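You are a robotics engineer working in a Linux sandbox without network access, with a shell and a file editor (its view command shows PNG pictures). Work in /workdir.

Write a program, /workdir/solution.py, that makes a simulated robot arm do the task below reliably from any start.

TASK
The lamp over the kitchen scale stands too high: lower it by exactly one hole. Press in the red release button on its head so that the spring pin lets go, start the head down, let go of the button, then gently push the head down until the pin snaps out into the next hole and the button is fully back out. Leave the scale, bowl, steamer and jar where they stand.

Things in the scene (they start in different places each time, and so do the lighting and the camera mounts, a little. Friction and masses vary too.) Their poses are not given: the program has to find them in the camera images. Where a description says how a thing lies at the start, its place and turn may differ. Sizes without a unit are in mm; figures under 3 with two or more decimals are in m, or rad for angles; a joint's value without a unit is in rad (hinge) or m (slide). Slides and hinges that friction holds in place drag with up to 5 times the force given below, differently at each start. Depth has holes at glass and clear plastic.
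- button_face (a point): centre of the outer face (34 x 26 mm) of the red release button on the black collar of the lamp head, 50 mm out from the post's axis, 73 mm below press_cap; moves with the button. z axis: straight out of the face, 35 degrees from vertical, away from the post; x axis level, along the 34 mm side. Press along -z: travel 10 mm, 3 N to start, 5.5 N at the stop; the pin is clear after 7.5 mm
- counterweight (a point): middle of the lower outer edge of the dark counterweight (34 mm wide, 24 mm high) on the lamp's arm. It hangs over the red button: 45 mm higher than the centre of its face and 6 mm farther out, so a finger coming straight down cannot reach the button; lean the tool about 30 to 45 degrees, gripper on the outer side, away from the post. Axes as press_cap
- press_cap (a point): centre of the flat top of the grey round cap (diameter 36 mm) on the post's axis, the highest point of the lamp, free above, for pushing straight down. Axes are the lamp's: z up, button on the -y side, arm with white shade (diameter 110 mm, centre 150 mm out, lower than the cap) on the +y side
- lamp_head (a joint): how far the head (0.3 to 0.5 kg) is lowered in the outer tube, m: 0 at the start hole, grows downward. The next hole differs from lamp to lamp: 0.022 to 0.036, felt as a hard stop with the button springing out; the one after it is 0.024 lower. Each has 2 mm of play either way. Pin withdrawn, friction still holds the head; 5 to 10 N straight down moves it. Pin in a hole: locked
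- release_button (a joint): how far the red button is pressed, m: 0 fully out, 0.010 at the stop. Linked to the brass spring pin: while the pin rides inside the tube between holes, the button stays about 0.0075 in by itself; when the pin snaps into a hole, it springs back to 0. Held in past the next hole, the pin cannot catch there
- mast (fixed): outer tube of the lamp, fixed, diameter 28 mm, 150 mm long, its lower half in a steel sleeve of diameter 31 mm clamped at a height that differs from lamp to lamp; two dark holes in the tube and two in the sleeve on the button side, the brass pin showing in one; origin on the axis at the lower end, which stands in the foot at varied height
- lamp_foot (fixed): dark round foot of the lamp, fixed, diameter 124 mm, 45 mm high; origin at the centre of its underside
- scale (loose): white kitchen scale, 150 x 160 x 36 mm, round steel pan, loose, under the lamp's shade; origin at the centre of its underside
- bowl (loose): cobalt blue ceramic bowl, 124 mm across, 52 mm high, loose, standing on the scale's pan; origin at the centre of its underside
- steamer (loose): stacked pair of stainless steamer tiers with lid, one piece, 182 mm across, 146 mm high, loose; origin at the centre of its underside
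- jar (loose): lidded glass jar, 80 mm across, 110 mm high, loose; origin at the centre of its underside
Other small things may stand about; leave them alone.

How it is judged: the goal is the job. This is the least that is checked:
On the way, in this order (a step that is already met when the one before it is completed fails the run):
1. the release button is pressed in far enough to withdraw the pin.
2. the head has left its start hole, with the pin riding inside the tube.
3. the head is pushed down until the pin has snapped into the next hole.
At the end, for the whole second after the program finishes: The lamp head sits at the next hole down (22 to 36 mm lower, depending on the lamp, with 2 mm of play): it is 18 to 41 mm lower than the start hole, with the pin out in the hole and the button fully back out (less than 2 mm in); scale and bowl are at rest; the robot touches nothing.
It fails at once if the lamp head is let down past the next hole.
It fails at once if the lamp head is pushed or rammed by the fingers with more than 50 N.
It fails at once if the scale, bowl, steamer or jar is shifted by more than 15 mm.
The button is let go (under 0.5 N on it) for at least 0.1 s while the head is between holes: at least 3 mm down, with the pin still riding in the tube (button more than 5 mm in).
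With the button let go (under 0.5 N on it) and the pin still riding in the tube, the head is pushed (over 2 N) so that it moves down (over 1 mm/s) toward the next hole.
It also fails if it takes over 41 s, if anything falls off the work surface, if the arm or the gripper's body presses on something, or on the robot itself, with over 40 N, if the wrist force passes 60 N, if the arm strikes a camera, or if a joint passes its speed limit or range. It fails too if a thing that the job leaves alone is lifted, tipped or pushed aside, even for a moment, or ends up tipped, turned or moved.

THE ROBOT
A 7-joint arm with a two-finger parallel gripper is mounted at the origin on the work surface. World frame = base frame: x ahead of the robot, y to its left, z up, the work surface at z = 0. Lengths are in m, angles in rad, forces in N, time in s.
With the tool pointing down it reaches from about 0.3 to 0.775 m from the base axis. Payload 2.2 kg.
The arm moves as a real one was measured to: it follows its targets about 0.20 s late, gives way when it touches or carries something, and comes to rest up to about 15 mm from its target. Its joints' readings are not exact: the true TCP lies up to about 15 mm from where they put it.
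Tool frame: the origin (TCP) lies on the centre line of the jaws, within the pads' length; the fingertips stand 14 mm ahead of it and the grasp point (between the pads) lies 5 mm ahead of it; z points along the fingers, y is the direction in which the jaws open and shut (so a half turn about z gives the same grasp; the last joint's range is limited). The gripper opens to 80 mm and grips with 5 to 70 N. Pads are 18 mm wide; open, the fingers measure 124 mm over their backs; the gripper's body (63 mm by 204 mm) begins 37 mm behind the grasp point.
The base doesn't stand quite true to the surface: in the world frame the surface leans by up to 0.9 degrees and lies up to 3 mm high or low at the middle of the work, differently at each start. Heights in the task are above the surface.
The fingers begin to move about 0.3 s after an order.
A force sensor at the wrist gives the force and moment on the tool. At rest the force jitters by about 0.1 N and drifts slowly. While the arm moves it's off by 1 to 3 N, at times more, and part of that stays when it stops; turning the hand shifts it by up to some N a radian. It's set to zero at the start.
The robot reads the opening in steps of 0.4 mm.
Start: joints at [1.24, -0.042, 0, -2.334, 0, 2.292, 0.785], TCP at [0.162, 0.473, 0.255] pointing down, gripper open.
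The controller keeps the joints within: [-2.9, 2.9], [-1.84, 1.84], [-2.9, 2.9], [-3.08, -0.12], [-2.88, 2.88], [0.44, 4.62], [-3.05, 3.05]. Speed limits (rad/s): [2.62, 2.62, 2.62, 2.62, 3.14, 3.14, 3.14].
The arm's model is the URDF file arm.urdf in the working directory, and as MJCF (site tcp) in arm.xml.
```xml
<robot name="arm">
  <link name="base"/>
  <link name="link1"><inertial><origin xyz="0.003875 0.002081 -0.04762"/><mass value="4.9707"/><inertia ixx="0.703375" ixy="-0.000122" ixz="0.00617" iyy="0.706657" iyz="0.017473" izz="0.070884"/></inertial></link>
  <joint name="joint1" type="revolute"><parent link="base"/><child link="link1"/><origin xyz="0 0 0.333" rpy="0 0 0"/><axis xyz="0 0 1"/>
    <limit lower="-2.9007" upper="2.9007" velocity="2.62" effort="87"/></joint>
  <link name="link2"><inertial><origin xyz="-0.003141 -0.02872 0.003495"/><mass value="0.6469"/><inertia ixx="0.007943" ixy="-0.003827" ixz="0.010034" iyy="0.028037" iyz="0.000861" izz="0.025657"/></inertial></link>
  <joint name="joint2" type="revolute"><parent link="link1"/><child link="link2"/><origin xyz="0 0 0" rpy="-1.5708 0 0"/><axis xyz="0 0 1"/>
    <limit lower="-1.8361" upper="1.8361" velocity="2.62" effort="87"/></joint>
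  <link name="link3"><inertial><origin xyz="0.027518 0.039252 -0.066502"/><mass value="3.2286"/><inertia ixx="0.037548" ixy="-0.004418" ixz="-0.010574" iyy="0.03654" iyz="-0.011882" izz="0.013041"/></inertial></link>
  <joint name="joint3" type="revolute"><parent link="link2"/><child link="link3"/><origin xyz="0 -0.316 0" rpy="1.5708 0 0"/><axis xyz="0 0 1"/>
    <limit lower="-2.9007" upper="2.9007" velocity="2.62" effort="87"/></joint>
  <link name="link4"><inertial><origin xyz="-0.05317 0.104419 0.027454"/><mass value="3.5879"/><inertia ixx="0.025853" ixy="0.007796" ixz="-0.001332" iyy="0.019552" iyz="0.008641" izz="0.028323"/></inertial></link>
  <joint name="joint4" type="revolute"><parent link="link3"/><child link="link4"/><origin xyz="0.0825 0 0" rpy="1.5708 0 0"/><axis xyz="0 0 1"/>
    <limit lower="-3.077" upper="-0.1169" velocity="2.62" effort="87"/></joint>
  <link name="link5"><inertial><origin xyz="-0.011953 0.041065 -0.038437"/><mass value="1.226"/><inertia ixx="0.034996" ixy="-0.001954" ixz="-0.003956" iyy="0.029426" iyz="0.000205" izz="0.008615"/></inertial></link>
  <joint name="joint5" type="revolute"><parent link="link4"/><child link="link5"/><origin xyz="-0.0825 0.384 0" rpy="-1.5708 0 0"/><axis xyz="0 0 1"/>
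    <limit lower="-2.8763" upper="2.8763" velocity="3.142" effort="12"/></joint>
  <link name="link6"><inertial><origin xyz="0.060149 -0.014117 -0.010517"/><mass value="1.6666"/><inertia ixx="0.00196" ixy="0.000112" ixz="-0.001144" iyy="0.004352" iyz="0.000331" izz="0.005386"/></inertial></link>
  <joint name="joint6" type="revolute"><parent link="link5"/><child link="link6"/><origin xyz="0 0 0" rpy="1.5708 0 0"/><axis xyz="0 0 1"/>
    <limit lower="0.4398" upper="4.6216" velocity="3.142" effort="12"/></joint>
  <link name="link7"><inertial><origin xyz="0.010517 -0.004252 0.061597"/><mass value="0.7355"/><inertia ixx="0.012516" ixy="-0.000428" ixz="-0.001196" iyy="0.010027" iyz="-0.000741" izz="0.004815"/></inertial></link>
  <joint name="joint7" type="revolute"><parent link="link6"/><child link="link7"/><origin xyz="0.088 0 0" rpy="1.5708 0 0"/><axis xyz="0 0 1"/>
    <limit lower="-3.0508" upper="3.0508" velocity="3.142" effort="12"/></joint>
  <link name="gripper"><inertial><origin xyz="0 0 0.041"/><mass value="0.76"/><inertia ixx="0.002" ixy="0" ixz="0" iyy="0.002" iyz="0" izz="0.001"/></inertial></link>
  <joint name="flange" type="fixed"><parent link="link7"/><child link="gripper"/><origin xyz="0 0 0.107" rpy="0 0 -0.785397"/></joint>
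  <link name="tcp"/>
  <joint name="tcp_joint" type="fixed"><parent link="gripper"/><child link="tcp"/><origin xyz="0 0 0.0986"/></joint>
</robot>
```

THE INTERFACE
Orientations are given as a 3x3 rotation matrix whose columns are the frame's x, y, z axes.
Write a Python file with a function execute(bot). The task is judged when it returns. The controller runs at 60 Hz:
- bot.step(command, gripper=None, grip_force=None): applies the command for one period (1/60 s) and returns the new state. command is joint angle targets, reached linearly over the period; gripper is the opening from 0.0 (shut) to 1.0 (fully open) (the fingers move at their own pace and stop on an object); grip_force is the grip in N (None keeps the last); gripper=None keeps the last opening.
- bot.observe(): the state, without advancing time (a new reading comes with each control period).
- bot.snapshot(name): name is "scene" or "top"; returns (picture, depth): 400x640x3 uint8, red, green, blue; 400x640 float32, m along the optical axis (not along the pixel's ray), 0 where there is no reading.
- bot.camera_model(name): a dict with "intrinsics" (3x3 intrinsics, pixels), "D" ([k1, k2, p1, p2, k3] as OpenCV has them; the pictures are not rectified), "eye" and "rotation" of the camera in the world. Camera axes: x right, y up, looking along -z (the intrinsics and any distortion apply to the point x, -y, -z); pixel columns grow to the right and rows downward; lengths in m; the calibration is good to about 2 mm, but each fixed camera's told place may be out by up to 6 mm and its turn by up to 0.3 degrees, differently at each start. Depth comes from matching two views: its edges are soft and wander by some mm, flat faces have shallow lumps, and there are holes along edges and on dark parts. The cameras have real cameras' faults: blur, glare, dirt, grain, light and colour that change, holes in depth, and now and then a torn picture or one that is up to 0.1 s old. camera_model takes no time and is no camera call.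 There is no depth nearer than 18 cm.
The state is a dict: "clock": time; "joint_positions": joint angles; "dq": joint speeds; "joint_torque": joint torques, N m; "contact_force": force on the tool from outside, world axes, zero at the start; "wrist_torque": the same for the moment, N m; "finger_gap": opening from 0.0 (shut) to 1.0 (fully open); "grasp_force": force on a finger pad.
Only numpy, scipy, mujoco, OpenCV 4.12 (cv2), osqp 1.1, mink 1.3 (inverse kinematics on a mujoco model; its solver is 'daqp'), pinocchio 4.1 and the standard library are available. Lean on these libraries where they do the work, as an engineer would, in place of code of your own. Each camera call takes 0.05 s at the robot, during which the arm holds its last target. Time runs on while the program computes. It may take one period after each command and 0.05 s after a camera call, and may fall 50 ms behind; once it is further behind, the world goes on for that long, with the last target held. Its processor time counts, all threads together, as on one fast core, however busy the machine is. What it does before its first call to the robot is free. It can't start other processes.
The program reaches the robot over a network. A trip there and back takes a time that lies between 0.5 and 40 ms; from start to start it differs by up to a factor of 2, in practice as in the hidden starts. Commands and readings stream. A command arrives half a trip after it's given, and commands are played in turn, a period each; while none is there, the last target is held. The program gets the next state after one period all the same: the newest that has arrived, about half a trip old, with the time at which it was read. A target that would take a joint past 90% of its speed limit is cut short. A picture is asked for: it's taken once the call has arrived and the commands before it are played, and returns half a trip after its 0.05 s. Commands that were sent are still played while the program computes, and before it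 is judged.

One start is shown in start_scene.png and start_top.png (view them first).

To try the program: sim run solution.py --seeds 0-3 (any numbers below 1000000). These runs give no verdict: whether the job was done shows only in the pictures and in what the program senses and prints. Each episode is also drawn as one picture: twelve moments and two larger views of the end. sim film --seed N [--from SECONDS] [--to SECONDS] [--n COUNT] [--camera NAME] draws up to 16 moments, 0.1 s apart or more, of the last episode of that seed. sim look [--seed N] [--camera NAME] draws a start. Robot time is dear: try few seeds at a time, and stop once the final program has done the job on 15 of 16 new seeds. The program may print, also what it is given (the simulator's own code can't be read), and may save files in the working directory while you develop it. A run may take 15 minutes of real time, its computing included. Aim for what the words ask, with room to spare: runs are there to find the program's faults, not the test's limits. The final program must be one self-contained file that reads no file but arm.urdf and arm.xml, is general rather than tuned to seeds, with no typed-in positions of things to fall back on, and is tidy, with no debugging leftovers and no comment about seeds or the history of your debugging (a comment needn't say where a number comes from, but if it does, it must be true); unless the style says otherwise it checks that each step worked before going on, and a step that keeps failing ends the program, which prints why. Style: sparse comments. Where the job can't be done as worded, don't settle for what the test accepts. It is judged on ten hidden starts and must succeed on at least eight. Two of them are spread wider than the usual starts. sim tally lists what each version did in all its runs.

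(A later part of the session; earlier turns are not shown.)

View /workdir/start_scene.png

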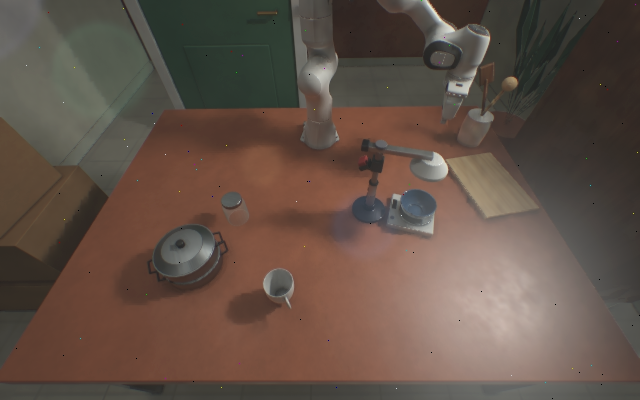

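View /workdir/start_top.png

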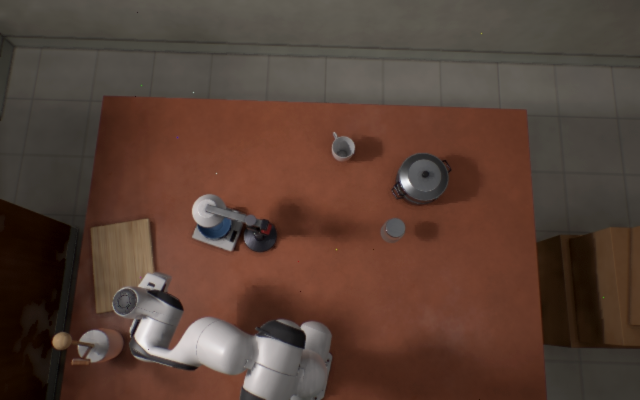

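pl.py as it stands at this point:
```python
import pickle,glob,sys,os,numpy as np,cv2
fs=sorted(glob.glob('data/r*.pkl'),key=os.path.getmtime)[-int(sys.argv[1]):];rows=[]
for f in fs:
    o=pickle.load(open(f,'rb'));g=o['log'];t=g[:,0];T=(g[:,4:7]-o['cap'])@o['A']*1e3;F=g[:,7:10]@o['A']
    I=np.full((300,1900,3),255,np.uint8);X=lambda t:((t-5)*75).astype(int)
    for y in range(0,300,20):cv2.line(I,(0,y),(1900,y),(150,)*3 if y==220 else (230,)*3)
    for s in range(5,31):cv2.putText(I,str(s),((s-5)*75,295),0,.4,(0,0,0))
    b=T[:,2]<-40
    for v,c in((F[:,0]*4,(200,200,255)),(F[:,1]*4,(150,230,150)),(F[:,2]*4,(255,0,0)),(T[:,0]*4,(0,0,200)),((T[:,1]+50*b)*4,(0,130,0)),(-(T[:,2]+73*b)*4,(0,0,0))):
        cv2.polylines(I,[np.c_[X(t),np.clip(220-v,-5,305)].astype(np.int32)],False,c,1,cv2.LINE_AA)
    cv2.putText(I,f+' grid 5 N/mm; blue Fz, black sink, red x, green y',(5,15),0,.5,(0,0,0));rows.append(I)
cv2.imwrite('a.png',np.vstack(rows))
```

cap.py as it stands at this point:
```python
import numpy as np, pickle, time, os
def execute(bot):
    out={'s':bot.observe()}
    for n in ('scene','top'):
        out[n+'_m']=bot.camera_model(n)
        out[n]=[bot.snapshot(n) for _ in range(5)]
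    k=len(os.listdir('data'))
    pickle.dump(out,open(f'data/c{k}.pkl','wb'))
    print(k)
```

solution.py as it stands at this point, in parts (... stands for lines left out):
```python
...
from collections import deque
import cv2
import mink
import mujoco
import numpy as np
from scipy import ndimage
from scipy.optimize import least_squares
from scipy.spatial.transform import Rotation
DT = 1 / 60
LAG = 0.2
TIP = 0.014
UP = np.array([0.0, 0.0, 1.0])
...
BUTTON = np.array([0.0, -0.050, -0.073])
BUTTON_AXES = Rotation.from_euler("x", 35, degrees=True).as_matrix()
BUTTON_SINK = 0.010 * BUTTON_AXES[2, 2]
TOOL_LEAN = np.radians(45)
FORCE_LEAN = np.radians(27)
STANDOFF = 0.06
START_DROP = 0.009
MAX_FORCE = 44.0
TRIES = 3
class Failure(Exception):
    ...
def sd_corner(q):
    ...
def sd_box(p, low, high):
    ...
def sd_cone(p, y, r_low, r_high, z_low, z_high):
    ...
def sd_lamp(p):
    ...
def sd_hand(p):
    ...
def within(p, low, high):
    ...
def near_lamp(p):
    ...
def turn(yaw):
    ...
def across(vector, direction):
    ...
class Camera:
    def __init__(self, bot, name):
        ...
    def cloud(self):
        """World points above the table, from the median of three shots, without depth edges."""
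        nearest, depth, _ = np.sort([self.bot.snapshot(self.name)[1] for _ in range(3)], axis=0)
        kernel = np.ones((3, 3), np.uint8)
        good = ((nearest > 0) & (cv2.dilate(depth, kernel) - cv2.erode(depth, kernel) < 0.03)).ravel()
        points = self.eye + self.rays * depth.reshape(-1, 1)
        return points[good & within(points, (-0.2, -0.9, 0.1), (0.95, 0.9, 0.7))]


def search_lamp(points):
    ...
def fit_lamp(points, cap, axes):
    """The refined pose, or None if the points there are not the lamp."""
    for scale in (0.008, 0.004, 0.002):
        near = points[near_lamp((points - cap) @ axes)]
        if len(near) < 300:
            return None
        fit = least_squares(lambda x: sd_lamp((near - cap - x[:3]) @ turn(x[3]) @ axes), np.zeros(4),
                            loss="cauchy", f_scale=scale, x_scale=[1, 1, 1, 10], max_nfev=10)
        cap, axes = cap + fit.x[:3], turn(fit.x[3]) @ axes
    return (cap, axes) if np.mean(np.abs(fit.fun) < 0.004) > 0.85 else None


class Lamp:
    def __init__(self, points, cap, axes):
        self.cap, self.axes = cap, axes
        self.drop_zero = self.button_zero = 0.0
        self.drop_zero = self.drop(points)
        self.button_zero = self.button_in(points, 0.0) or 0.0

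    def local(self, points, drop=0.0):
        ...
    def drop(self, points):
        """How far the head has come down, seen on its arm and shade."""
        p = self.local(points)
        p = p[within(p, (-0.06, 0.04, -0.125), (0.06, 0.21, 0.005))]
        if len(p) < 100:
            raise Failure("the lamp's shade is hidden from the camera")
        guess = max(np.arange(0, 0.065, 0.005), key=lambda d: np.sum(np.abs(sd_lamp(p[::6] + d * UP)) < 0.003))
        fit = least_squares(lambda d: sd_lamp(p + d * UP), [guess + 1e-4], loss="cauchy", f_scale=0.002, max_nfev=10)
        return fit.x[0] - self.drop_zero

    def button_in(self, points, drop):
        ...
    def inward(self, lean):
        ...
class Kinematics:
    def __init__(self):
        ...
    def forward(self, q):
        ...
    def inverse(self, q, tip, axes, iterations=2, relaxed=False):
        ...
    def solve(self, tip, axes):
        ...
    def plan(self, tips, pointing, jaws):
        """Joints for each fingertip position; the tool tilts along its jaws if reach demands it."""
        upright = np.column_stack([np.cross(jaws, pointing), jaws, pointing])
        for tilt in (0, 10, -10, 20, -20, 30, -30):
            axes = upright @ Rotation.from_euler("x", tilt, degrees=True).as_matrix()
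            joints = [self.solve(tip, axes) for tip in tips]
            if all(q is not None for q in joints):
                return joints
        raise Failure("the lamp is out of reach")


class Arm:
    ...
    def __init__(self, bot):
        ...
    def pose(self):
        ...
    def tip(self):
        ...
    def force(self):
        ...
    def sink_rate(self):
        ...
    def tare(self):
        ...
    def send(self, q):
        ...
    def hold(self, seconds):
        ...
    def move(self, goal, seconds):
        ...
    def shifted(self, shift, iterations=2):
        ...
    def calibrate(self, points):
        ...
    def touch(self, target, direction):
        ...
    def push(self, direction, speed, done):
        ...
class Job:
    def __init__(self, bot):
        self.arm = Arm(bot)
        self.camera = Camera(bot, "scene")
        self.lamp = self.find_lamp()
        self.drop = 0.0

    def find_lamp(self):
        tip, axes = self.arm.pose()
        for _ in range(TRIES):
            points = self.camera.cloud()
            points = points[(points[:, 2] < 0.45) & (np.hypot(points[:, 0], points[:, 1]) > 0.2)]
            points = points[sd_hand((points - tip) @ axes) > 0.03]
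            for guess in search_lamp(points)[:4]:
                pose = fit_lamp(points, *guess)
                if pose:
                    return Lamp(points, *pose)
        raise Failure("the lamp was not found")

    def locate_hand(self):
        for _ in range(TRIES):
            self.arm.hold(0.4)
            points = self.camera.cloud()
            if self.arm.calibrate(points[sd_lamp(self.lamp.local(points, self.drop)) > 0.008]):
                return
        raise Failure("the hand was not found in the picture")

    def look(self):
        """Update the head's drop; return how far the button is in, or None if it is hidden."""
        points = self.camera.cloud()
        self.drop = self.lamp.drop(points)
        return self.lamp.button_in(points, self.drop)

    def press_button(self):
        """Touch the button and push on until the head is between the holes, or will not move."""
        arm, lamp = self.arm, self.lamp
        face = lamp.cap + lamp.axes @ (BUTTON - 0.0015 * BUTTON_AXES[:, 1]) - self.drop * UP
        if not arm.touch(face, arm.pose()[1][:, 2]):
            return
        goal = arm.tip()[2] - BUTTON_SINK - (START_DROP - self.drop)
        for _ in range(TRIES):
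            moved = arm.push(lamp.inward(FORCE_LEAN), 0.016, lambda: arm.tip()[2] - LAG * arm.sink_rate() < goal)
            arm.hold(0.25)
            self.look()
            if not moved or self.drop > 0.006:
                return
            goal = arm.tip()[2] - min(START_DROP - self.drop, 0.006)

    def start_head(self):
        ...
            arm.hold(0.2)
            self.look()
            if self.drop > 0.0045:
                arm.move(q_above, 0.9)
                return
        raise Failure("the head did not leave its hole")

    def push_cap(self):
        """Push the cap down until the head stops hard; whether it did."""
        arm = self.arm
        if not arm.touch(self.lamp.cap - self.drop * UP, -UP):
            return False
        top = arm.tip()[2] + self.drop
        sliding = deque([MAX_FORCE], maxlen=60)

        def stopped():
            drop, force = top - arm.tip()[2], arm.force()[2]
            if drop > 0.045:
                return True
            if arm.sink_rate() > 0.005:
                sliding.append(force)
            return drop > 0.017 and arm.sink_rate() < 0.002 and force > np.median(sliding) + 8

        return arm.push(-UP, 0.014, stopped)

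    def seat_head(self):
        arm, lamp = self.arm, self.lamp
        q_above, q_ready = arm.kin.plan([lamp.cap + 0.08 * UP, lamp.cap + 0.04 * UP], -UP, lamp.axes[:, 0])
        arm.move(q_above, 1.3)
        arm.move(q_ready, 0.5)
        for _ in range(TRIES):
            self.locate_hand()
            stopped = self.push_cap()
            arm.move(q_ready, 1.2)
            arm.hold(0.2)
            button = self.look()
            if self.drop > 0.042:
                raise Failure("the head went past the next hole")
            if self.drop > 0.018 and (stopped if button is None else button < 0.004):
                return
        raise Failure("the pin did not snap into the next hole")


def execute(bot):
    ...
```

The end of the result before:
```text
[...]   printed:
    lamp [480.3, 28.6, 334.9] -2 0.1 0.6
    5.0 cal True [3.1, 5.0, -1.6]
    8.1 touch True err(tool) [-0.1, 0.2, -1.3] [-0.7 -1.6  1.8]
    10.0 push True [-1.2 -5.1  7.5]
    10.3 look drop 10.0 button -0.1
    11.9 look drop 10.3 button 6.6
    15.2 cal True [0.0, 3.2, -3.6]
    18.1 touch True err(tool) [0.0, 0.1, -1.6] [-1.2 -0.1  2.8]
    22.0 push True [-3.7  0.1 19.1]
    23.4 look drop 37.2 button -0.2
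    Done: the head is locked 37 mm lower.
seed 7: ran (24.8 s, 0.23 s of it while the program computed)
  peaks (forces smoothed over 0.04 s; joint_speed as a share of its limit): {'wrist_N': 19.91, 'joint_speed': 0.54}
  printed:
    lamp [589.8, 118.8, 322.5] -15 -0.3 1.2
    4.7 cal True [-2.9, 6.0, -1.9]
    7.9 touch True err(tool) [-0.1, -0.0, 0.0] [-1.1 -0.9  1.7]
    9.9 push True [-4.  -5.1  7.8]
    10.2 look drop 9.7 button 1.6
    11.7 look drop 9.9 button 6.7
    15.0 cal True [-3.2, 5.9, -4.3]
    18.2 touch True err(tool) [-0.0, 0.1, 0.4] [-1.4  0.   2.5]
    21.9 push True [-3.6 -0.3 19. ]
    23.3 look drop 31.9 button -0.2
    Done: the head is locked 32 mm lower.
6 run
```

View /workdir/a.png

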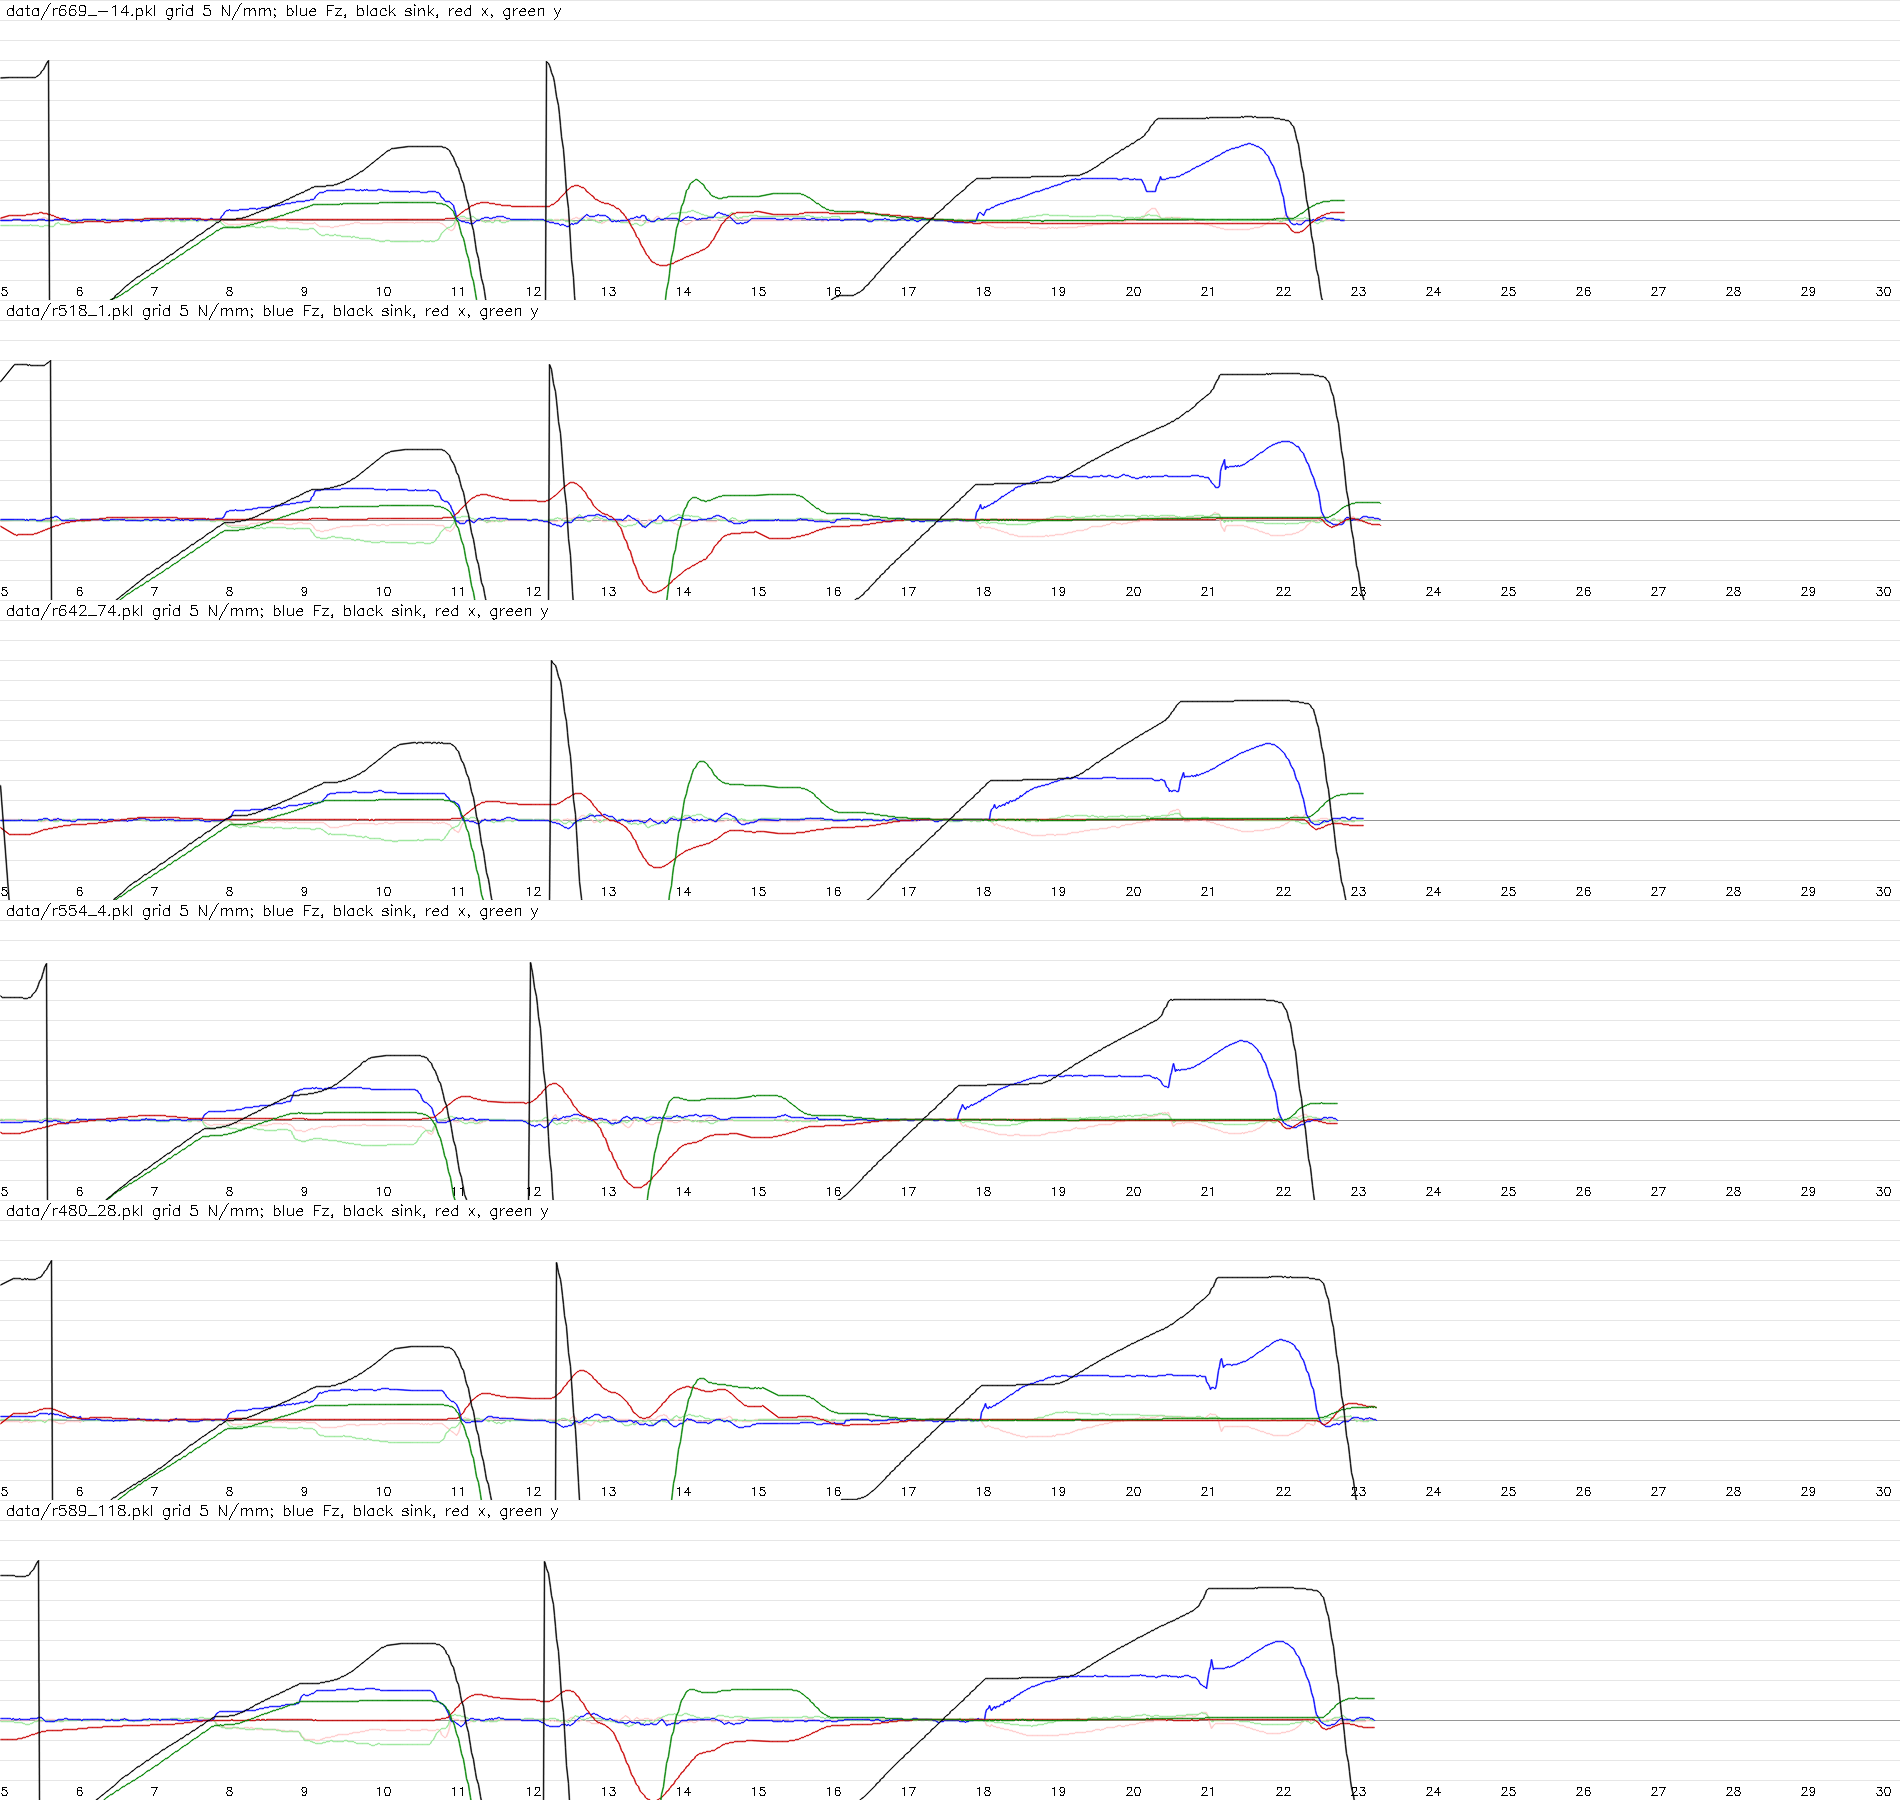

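```bash
cd /workdir; python3 - <<'E'
s=open('solution.py').read()
def rep(a,b):
    global s
    assert s.count(a)==1,a
    s=s.replace(a,b)
rep('''nearest, depth, _ = np.sort([self.bot.snapshot(self.name)[1] for _ in range(3)], axis=0)''','''depth = np.sort([self.bot.snapshot(self.name)[1] for _ in range(3)], axis=0)[1]''')
rep("(nearest > 0)","(depth > 0)")
rep("self.drop_zero = self.drop(points)","self.drop_zero = self.drop(points) or 0.0")
rep('seen on its arm and shade."""','seen on its arm and shade, or None if they are hidden."""')
rep('''raise Failure("the lamp's shade is hidden from the camera")''','return None')
rep('''        self.drop = 0.0

''','''        self.drop = 0.0
        self.drag = deque(maxlen=60)

''')
rep('''        """Update the head's drop; return how far the button is in, or None if it is hidden."""
        points = self.camera.cloud()
        self.drop = self.lamp.drop(points)
''','''        """Replace the felt drop by the seen one; return how far the button is in, or None."""
        points = self.camera.cloud()
        seen = self.lamp.drop(points)
        if seen is not None:
            self.drop = seen
''')
rep('''        goal = arm.tip()[2] - BUTTON_SINK - (START_DROP - self.drop)
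''','''        top = arm.tip()[2] - BUTTON_SINK + self.drop
        goal = top - START_DROP
''')
rep('''            arm.hold(0.25)
            self.look()
''','''            self.drag.append(arm.force()[2])
            arm.hold(0.25)
            self.drop = top - arm.tip()[2]
            self.look()
''')
a=s.index("    def push_cap");b=s.index("    def seat_head")
s=s[:a]+'''    def push_cap(self, margin):
        """Push the cap until the head stands still under margin more than its drag; whether it did."""
        arm = self.arm
        if not arm.touch(self.lamp.cap - self.drop * UP, -UP):
            return False
        start = self.drop
        top = arm.tip()[2] + start

        def stopped():
            self.drop, force = top - arm.tip()[2], arm.force()[2]
            if arm.sink_rate() > 0.005 and self.drop > start + 0.002 and force > 4:
                self.drag.append(force)
            blocked = arm.sink_rate() < 0.002 and force > np.median(self.drag) + margin
            return self.drop > 0.045 or (self.drop > 0.017 and blocked)

        return arm.push(-UP, 0.014, stopped)

'''+s[b:]
rep('''        for _ in range(TRIES):
            self.locate_hand()
            stopped = self.push_cap()
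''','''        for attempt in range(TRIES):
            self.locate_hand()
            stopped = self.push_cap(margin=8 + 4 * attempt)
''')
open('solution.py','w').write(s)
E
cat > t5.py <<'E'
from solution import *
import pickle,glob
for f in sorted(glob.glob('data/r*.pkl')):
    o=pickle.load(open(f,'rb'));r=[]
    for P,(p,R),off in o['cl']:
        L=(P-p-off)@R;L=L[within(L,(-0.06, -0.125, -0.165), (0.06, 0.125, 0.01))];r+=[len(L),np.mean(abs(sd_hand(L))<.005).round(2)]
    print(f,*r)
class B:
    def __init__(s,o):s.o=o;s.i=0
    def camera_model(s,n):return s.o[n+'_m']
    def observe(s):return s.o['s']
    def snapshot(s,n):s.i+=1;return s.o[n][s.i%5]
for k in range(8):
    j=Job(B(pickle.load(open(f'data/c{k}.pkl','rb'))));L=j.lamp.local(j.camera.cloud());L=L[near_lamp(L)];print(len(L),np.mean(abs(sd_lamp(L))<.004).round(3),j.look())
E
python3 t5.py; for s in $(seq 10 39); do sim look --seed $s >/dev/null; done; python3 -c "
import cv2,numpy as np
I=[cv2.putText(cv2.imread(f'pics/look_{s}.png')[70:320,220:540].copy(),str(s),(5,20),0,.7,(255,255,255),2) for s in range(10,40)]
cv2.imwrite('b.png',np.vstack([np.hstack(I[i:i+6]) for i in range(0,30,6)]))"
```

View /workdir/b.png

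```text
data/r480_28.pkl 1900 0.96 1272 1.0
data/r494_250.pkl 875 1.0 3197 0.97
data/r518_1.pkl 2209 0.97 1393 0.99
data/r554_4.pkl 2167 0.96 1835 0.99
data/r589_118.pkl 2472 0.97 1749 1.0
data/r593_78.pkl 2254 0.96 1683 1.0
data/r642_74.pkl 2501 0.98 1660 1.0
data/r669_-14.pkl 3211 0.96 1896 1.0
1995 0.989 -5.3195396583049544e-05
1064 0.985 -0.00034695430069555565
1878 0.994 5.298415269152073e-05
1591 0.991 -0.00026559147022735307
1780 0.987 -0.00039775478242720565
2177 0.989 8.666714248250986e-06
2038 0.992 8.202962903579281e-05
1388 0.983 -0.0003030745067907925
[ WARN:0@0.180] global loadsave.cpp:275 findDecoder imread_('pics/look_32.png'): can't open/read file: check file path/integrity
Traceback (most recent call last):
  File "<string>", line 3, in <module>
    I=[cv2.putText(cv2.imread(f'pics/look_{s}.png')[70:320,220:540].copy(),str(s),(5,20),0,.7,(255,255,255),2) for s in range(10,40)]
                   ~~~~~~~~~~~~~~~~~~~~~~~~~~~~~~~~^^^^^^^^^^^^^^^^
TypeError: 'NoneType' object is not subscriptable
```

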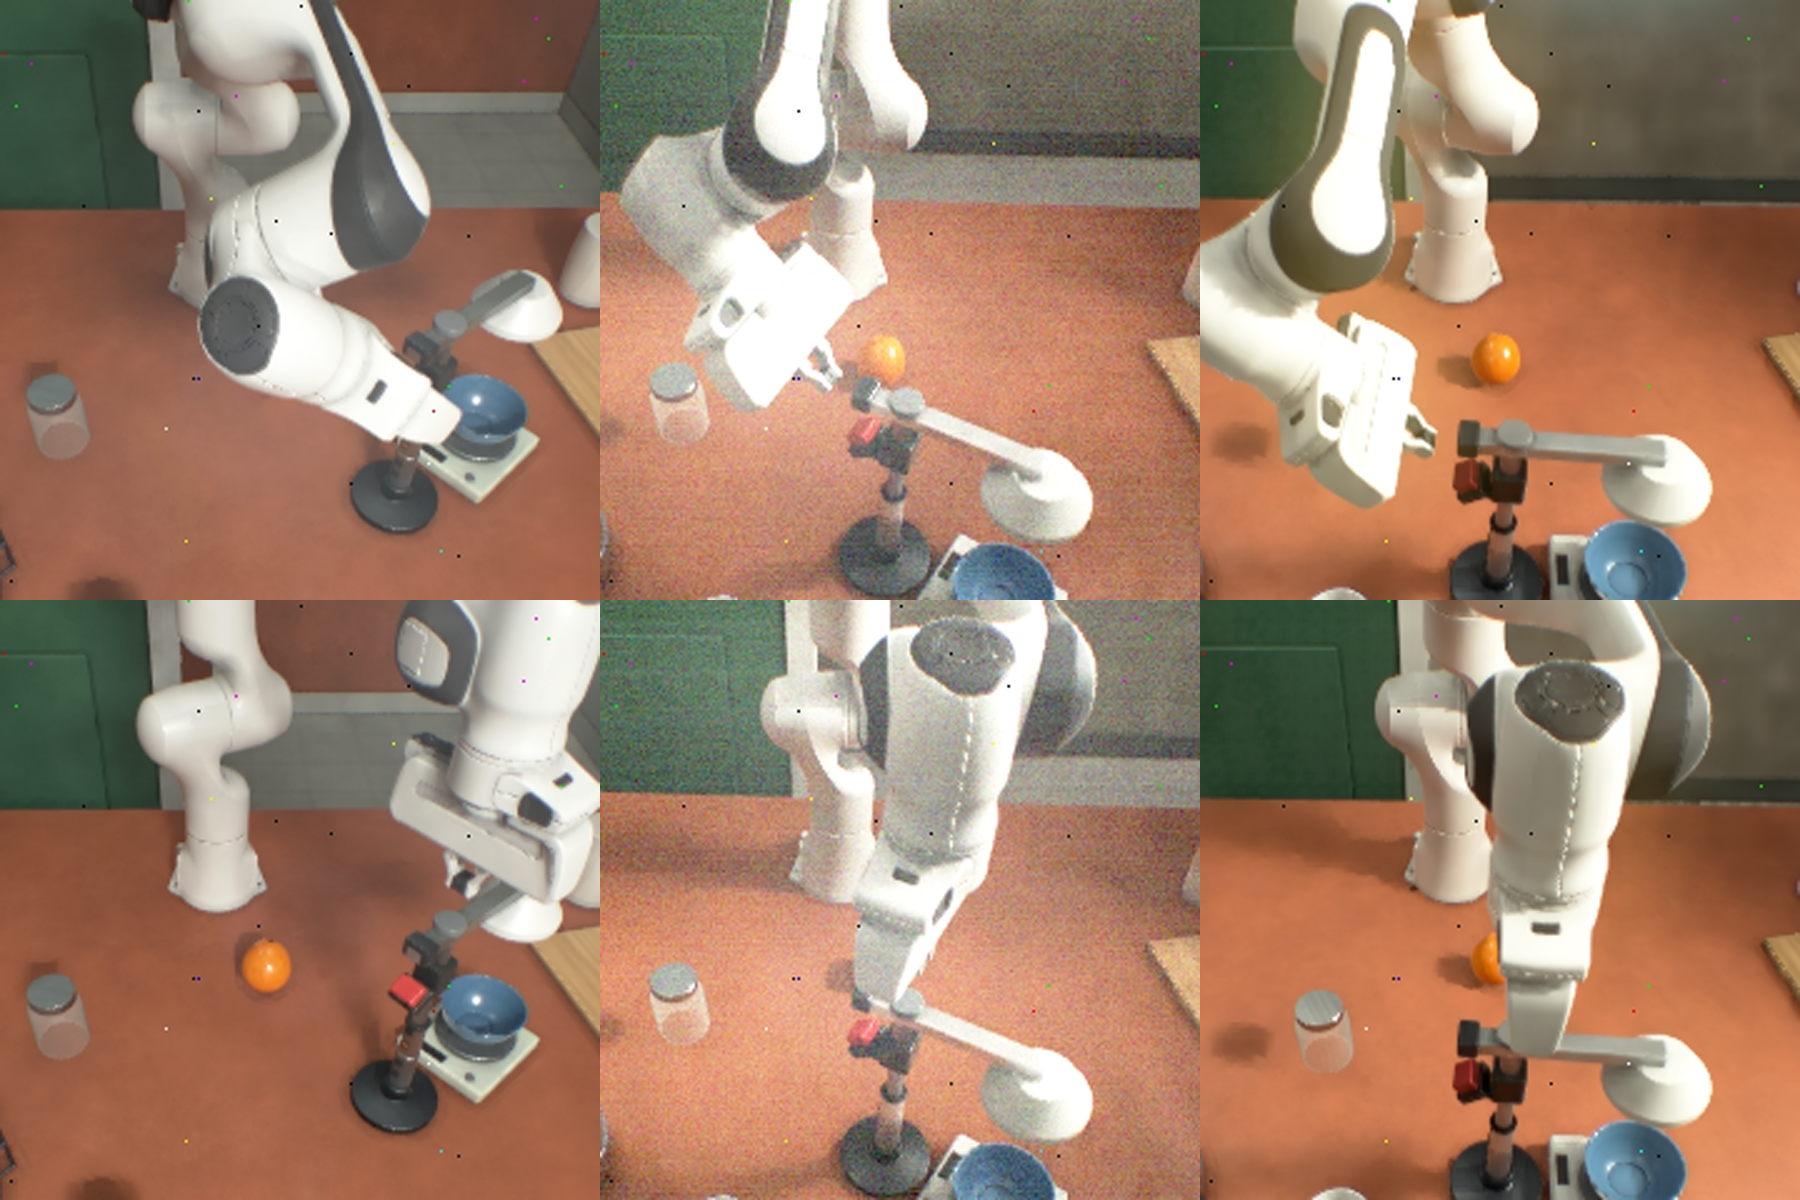

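```bash
cd /workdir; ls pics | grep look | tr '\n' ' '; sim look --seed 32; python3 -c "
import cv2,numpy as np,os
S=[s for s in range(10,40) if os.path.exists(f'pics/look_{s}.png')]
I=[cv2.putText(cv2.imread(f'pics/look_{s}.png')[70:320,220:540].copy(),str(s),(5,20),0,.7,(255,255,255),2) for s in S]
I+=[I[0]*0]*(-len(I)%6)
cv2.imwrite('b.png',np.vstack([np.hstack(I[i:i+6]) for i in range(0,len(I),6)]))"
```

View /workdir/b.png

```text
look_1.png look_10.png look_11.png look_12.png look_13.png look_14.png look_15.png look_16.png look_17.png look_18.png look_19.png look_2.png look_20.png look_21.png look_22.png look_23.png look_24.png look_25.png look_26.png look_27.png look_28.png look_29.png look_3.png look_30.png look_31.png look_4.png look_5.png look_6.png look_7.png look_8.png look_9.png picture: /workdir/pics/look_32.png
```

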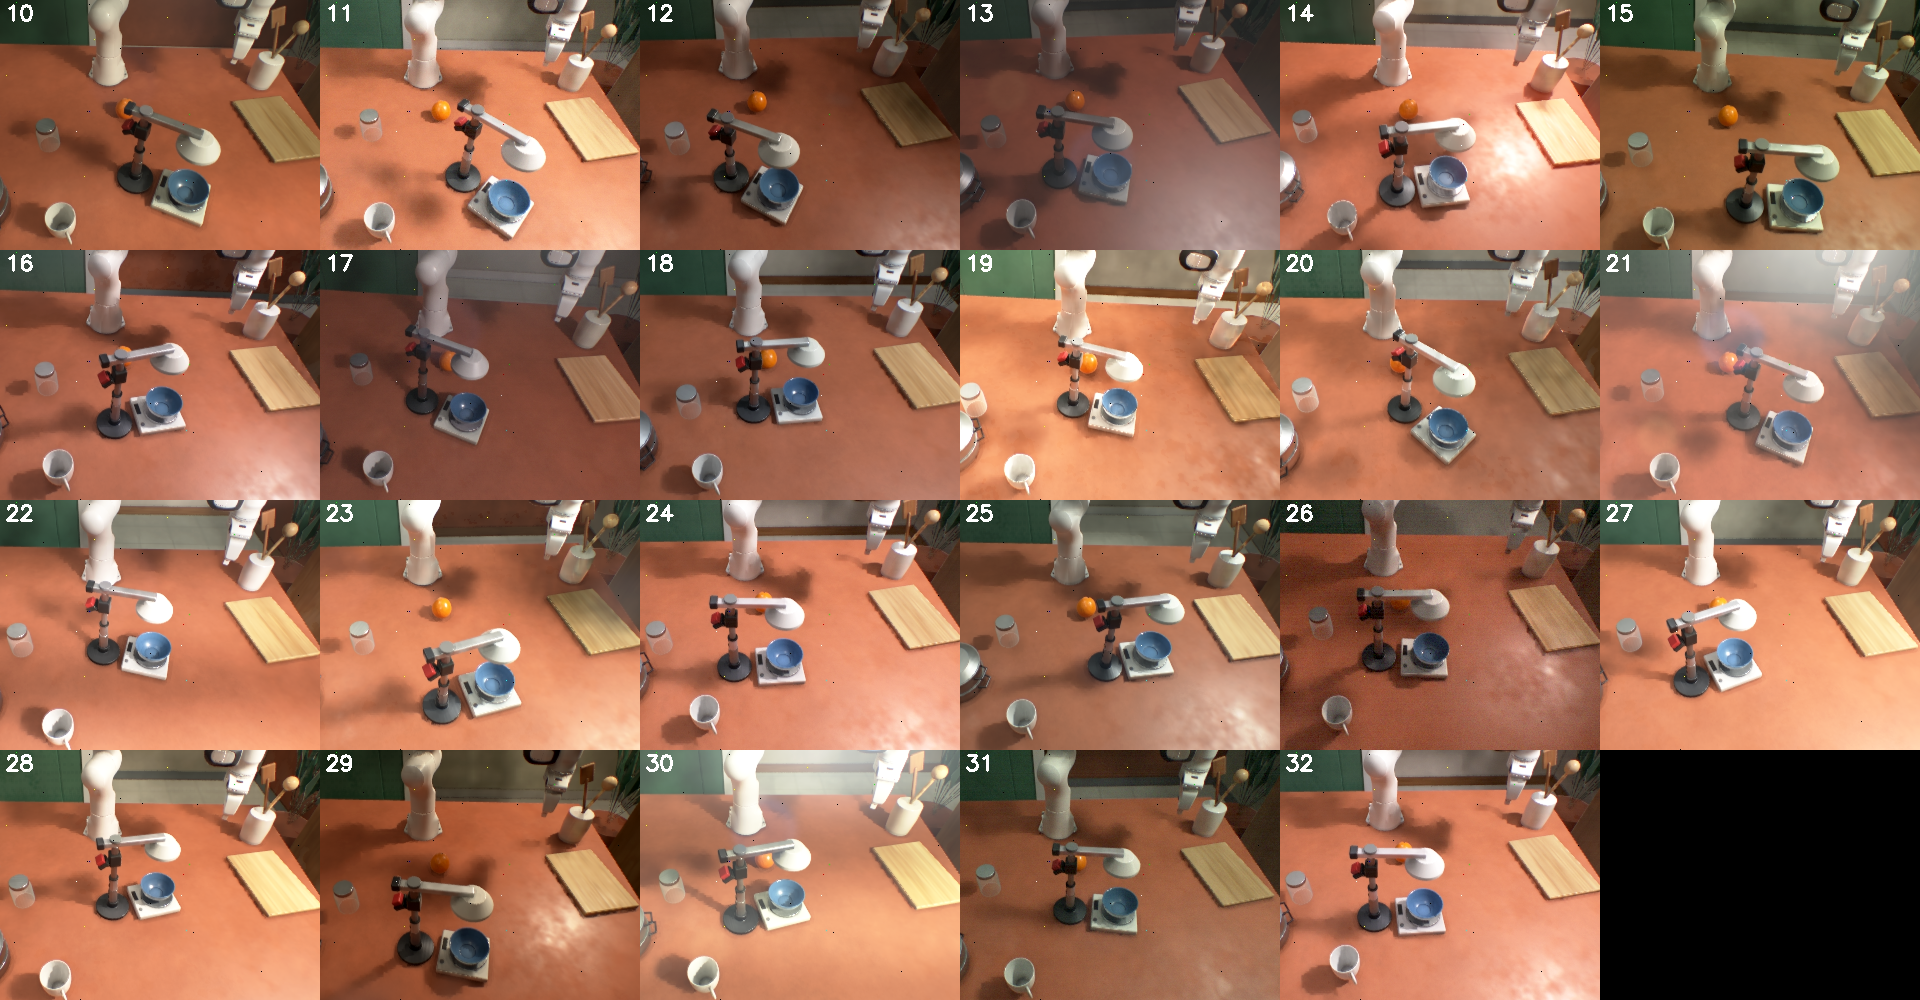

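```bash
cd /workdir; cat >> dbg_tail.py <<'E'
_wrap(Kinematics,'plan',lambda s,a,r:print('plan',r[1].round(2),'tilt',round(np.degrees(np.arcsin(s.forward(r[1])[1][:,2]@a[2])))))
E
cat solution.py dbg_tail.py > dbg.py; sim run dbg.py --seeds 28-28 | grep -v drawn; sim run dbg.py --seeds 31-31 | grep -v drawn
sed 's/for tilt in (0, 10, -10, 20, -20, 30, -30)/for tilt in (25,)/' dbg.py > inj.py; cat >> inj.py <<'E'
_t=Arm.touch;_n=[0]
def _touch(s,t,d):
    _n[0]+=1
    if _n[0]==1:return _t(s,t-0.03*d,d)
    return _t(s,t,d)
Arm.touch=_touch
_l=Job.look;_m=[0]
def _look(s):
    r=_l(s)
    if s.drop>.018:
        _m[0]+=1
        if _m[0]==1:return .007
    return r
Job.look=_look
E
sim run inj.py --seeds 35-35; python3 pl.py 3
```

View /workdir/a.png

```text
seed 28: ran (23.04 s, 0.09 s of it while the program computed)
  peaks (forces smoothed over 0.04 s; joint_speed as a share of its limit): {'wrist_N': 19.45, 'joint_speed': 0.48}
  printed:
    lamp [459.7, 98.0, 335.9] -42 -0.1 0.0
    plan [ 0.01 -0.54 -0.19 -2.76  0.92  2.27 -0.91] tilt -10
    4.5 cal True [-3.6, 7.1, -4.7]
    7.3 touch True err(tool) [0.1, 0.4, -4.9] [-1.3 -1.   1.7]
    8.9 push True [-8.8 -4.6  7.4]
    9.1 look drop 9.9 button -0.6
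    10.7 look drop 10.1 button None
    plan [ 0.21 -0.27  0.   -2.22 -0.    1.95  0.15] tilt 0
    14.0 cal True [-3.7, 8.3, -7.1]
    17.0 touch True err(tool) [0.1, 0.0, -1.0] [-1.5 -0.1  2.8]
    20.2 push True [-3.6 -0.1 18.7]
    21.6 look drop 27.4 button None
    Done: the head is locked 27 mm lower.
1 run
seed 31: ran (25.0 s, 0.28 s of it while the program computed)
  peaks (forces smoothed over 0.04 s; joint_speed as a share of its limit): {'wrist_N': 19.32, 'joint_speed': 0.54}
  printed:
    lamp [661.7, 55.0, 323.2] 18 0.1 -0.4
    plan [-0.39  0.65  0.19 -1.31  0.65  1.65 -1.4 ] tilt 10
    5.1 cal True [-1.8, 2.6, -0.9]
    7.8 touch True err(tool) [-0.1, -0.2, -3.9] [-0.1 -1.4  1.6]
    9.9 push True [ 2.2 -4.9  6.9]
    10.2 look drop 9.3 button 2.6
    11.8 look drop 9.2 button 7.1
    plan [ 0.08  0.34 -0.   -1.49 -0.    1.83 -1.01] tilt 0
    15.1 cal True [-3.7, 3.2, -2.7]
    18.1 touch True err(tool) [0.5, -2.2, -1.9] [-0.8 -0.1  2.4]
    22.1 push True [-3.2  0.1 18.6]
    23.5 look drop 34.4 button 0.3
    Done: the head is locked 34 mm lower.
1 run
seed 35: ran (1.62 s, 0.15 s of it while the program computed)
  peaks (forces smoothed over 0.04 s; joint_speed as a share of its limit): {'wrist_N': 0.03, 'joint_speed': 0.0}
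  printed:
    lamp [587.6, -31.7, 329.1] 24 -0.1 -0.1
    Stopped: the lamp is out of reach.
1 run
Traceback (most recent call last):
  File "/workdir/pl.py", line 4, in <module>
    o=pickle.load(open(f,'rb'));g=o['log'];t=g[:,0];T=(g[:,4:7]-o['cap'])@o['A']*1e3;F=g[:,7:10]@o['A']
                                             ~^^^^^
IndexError: too many indices for array: array is 1-dimensional, but 2 were indexed
```

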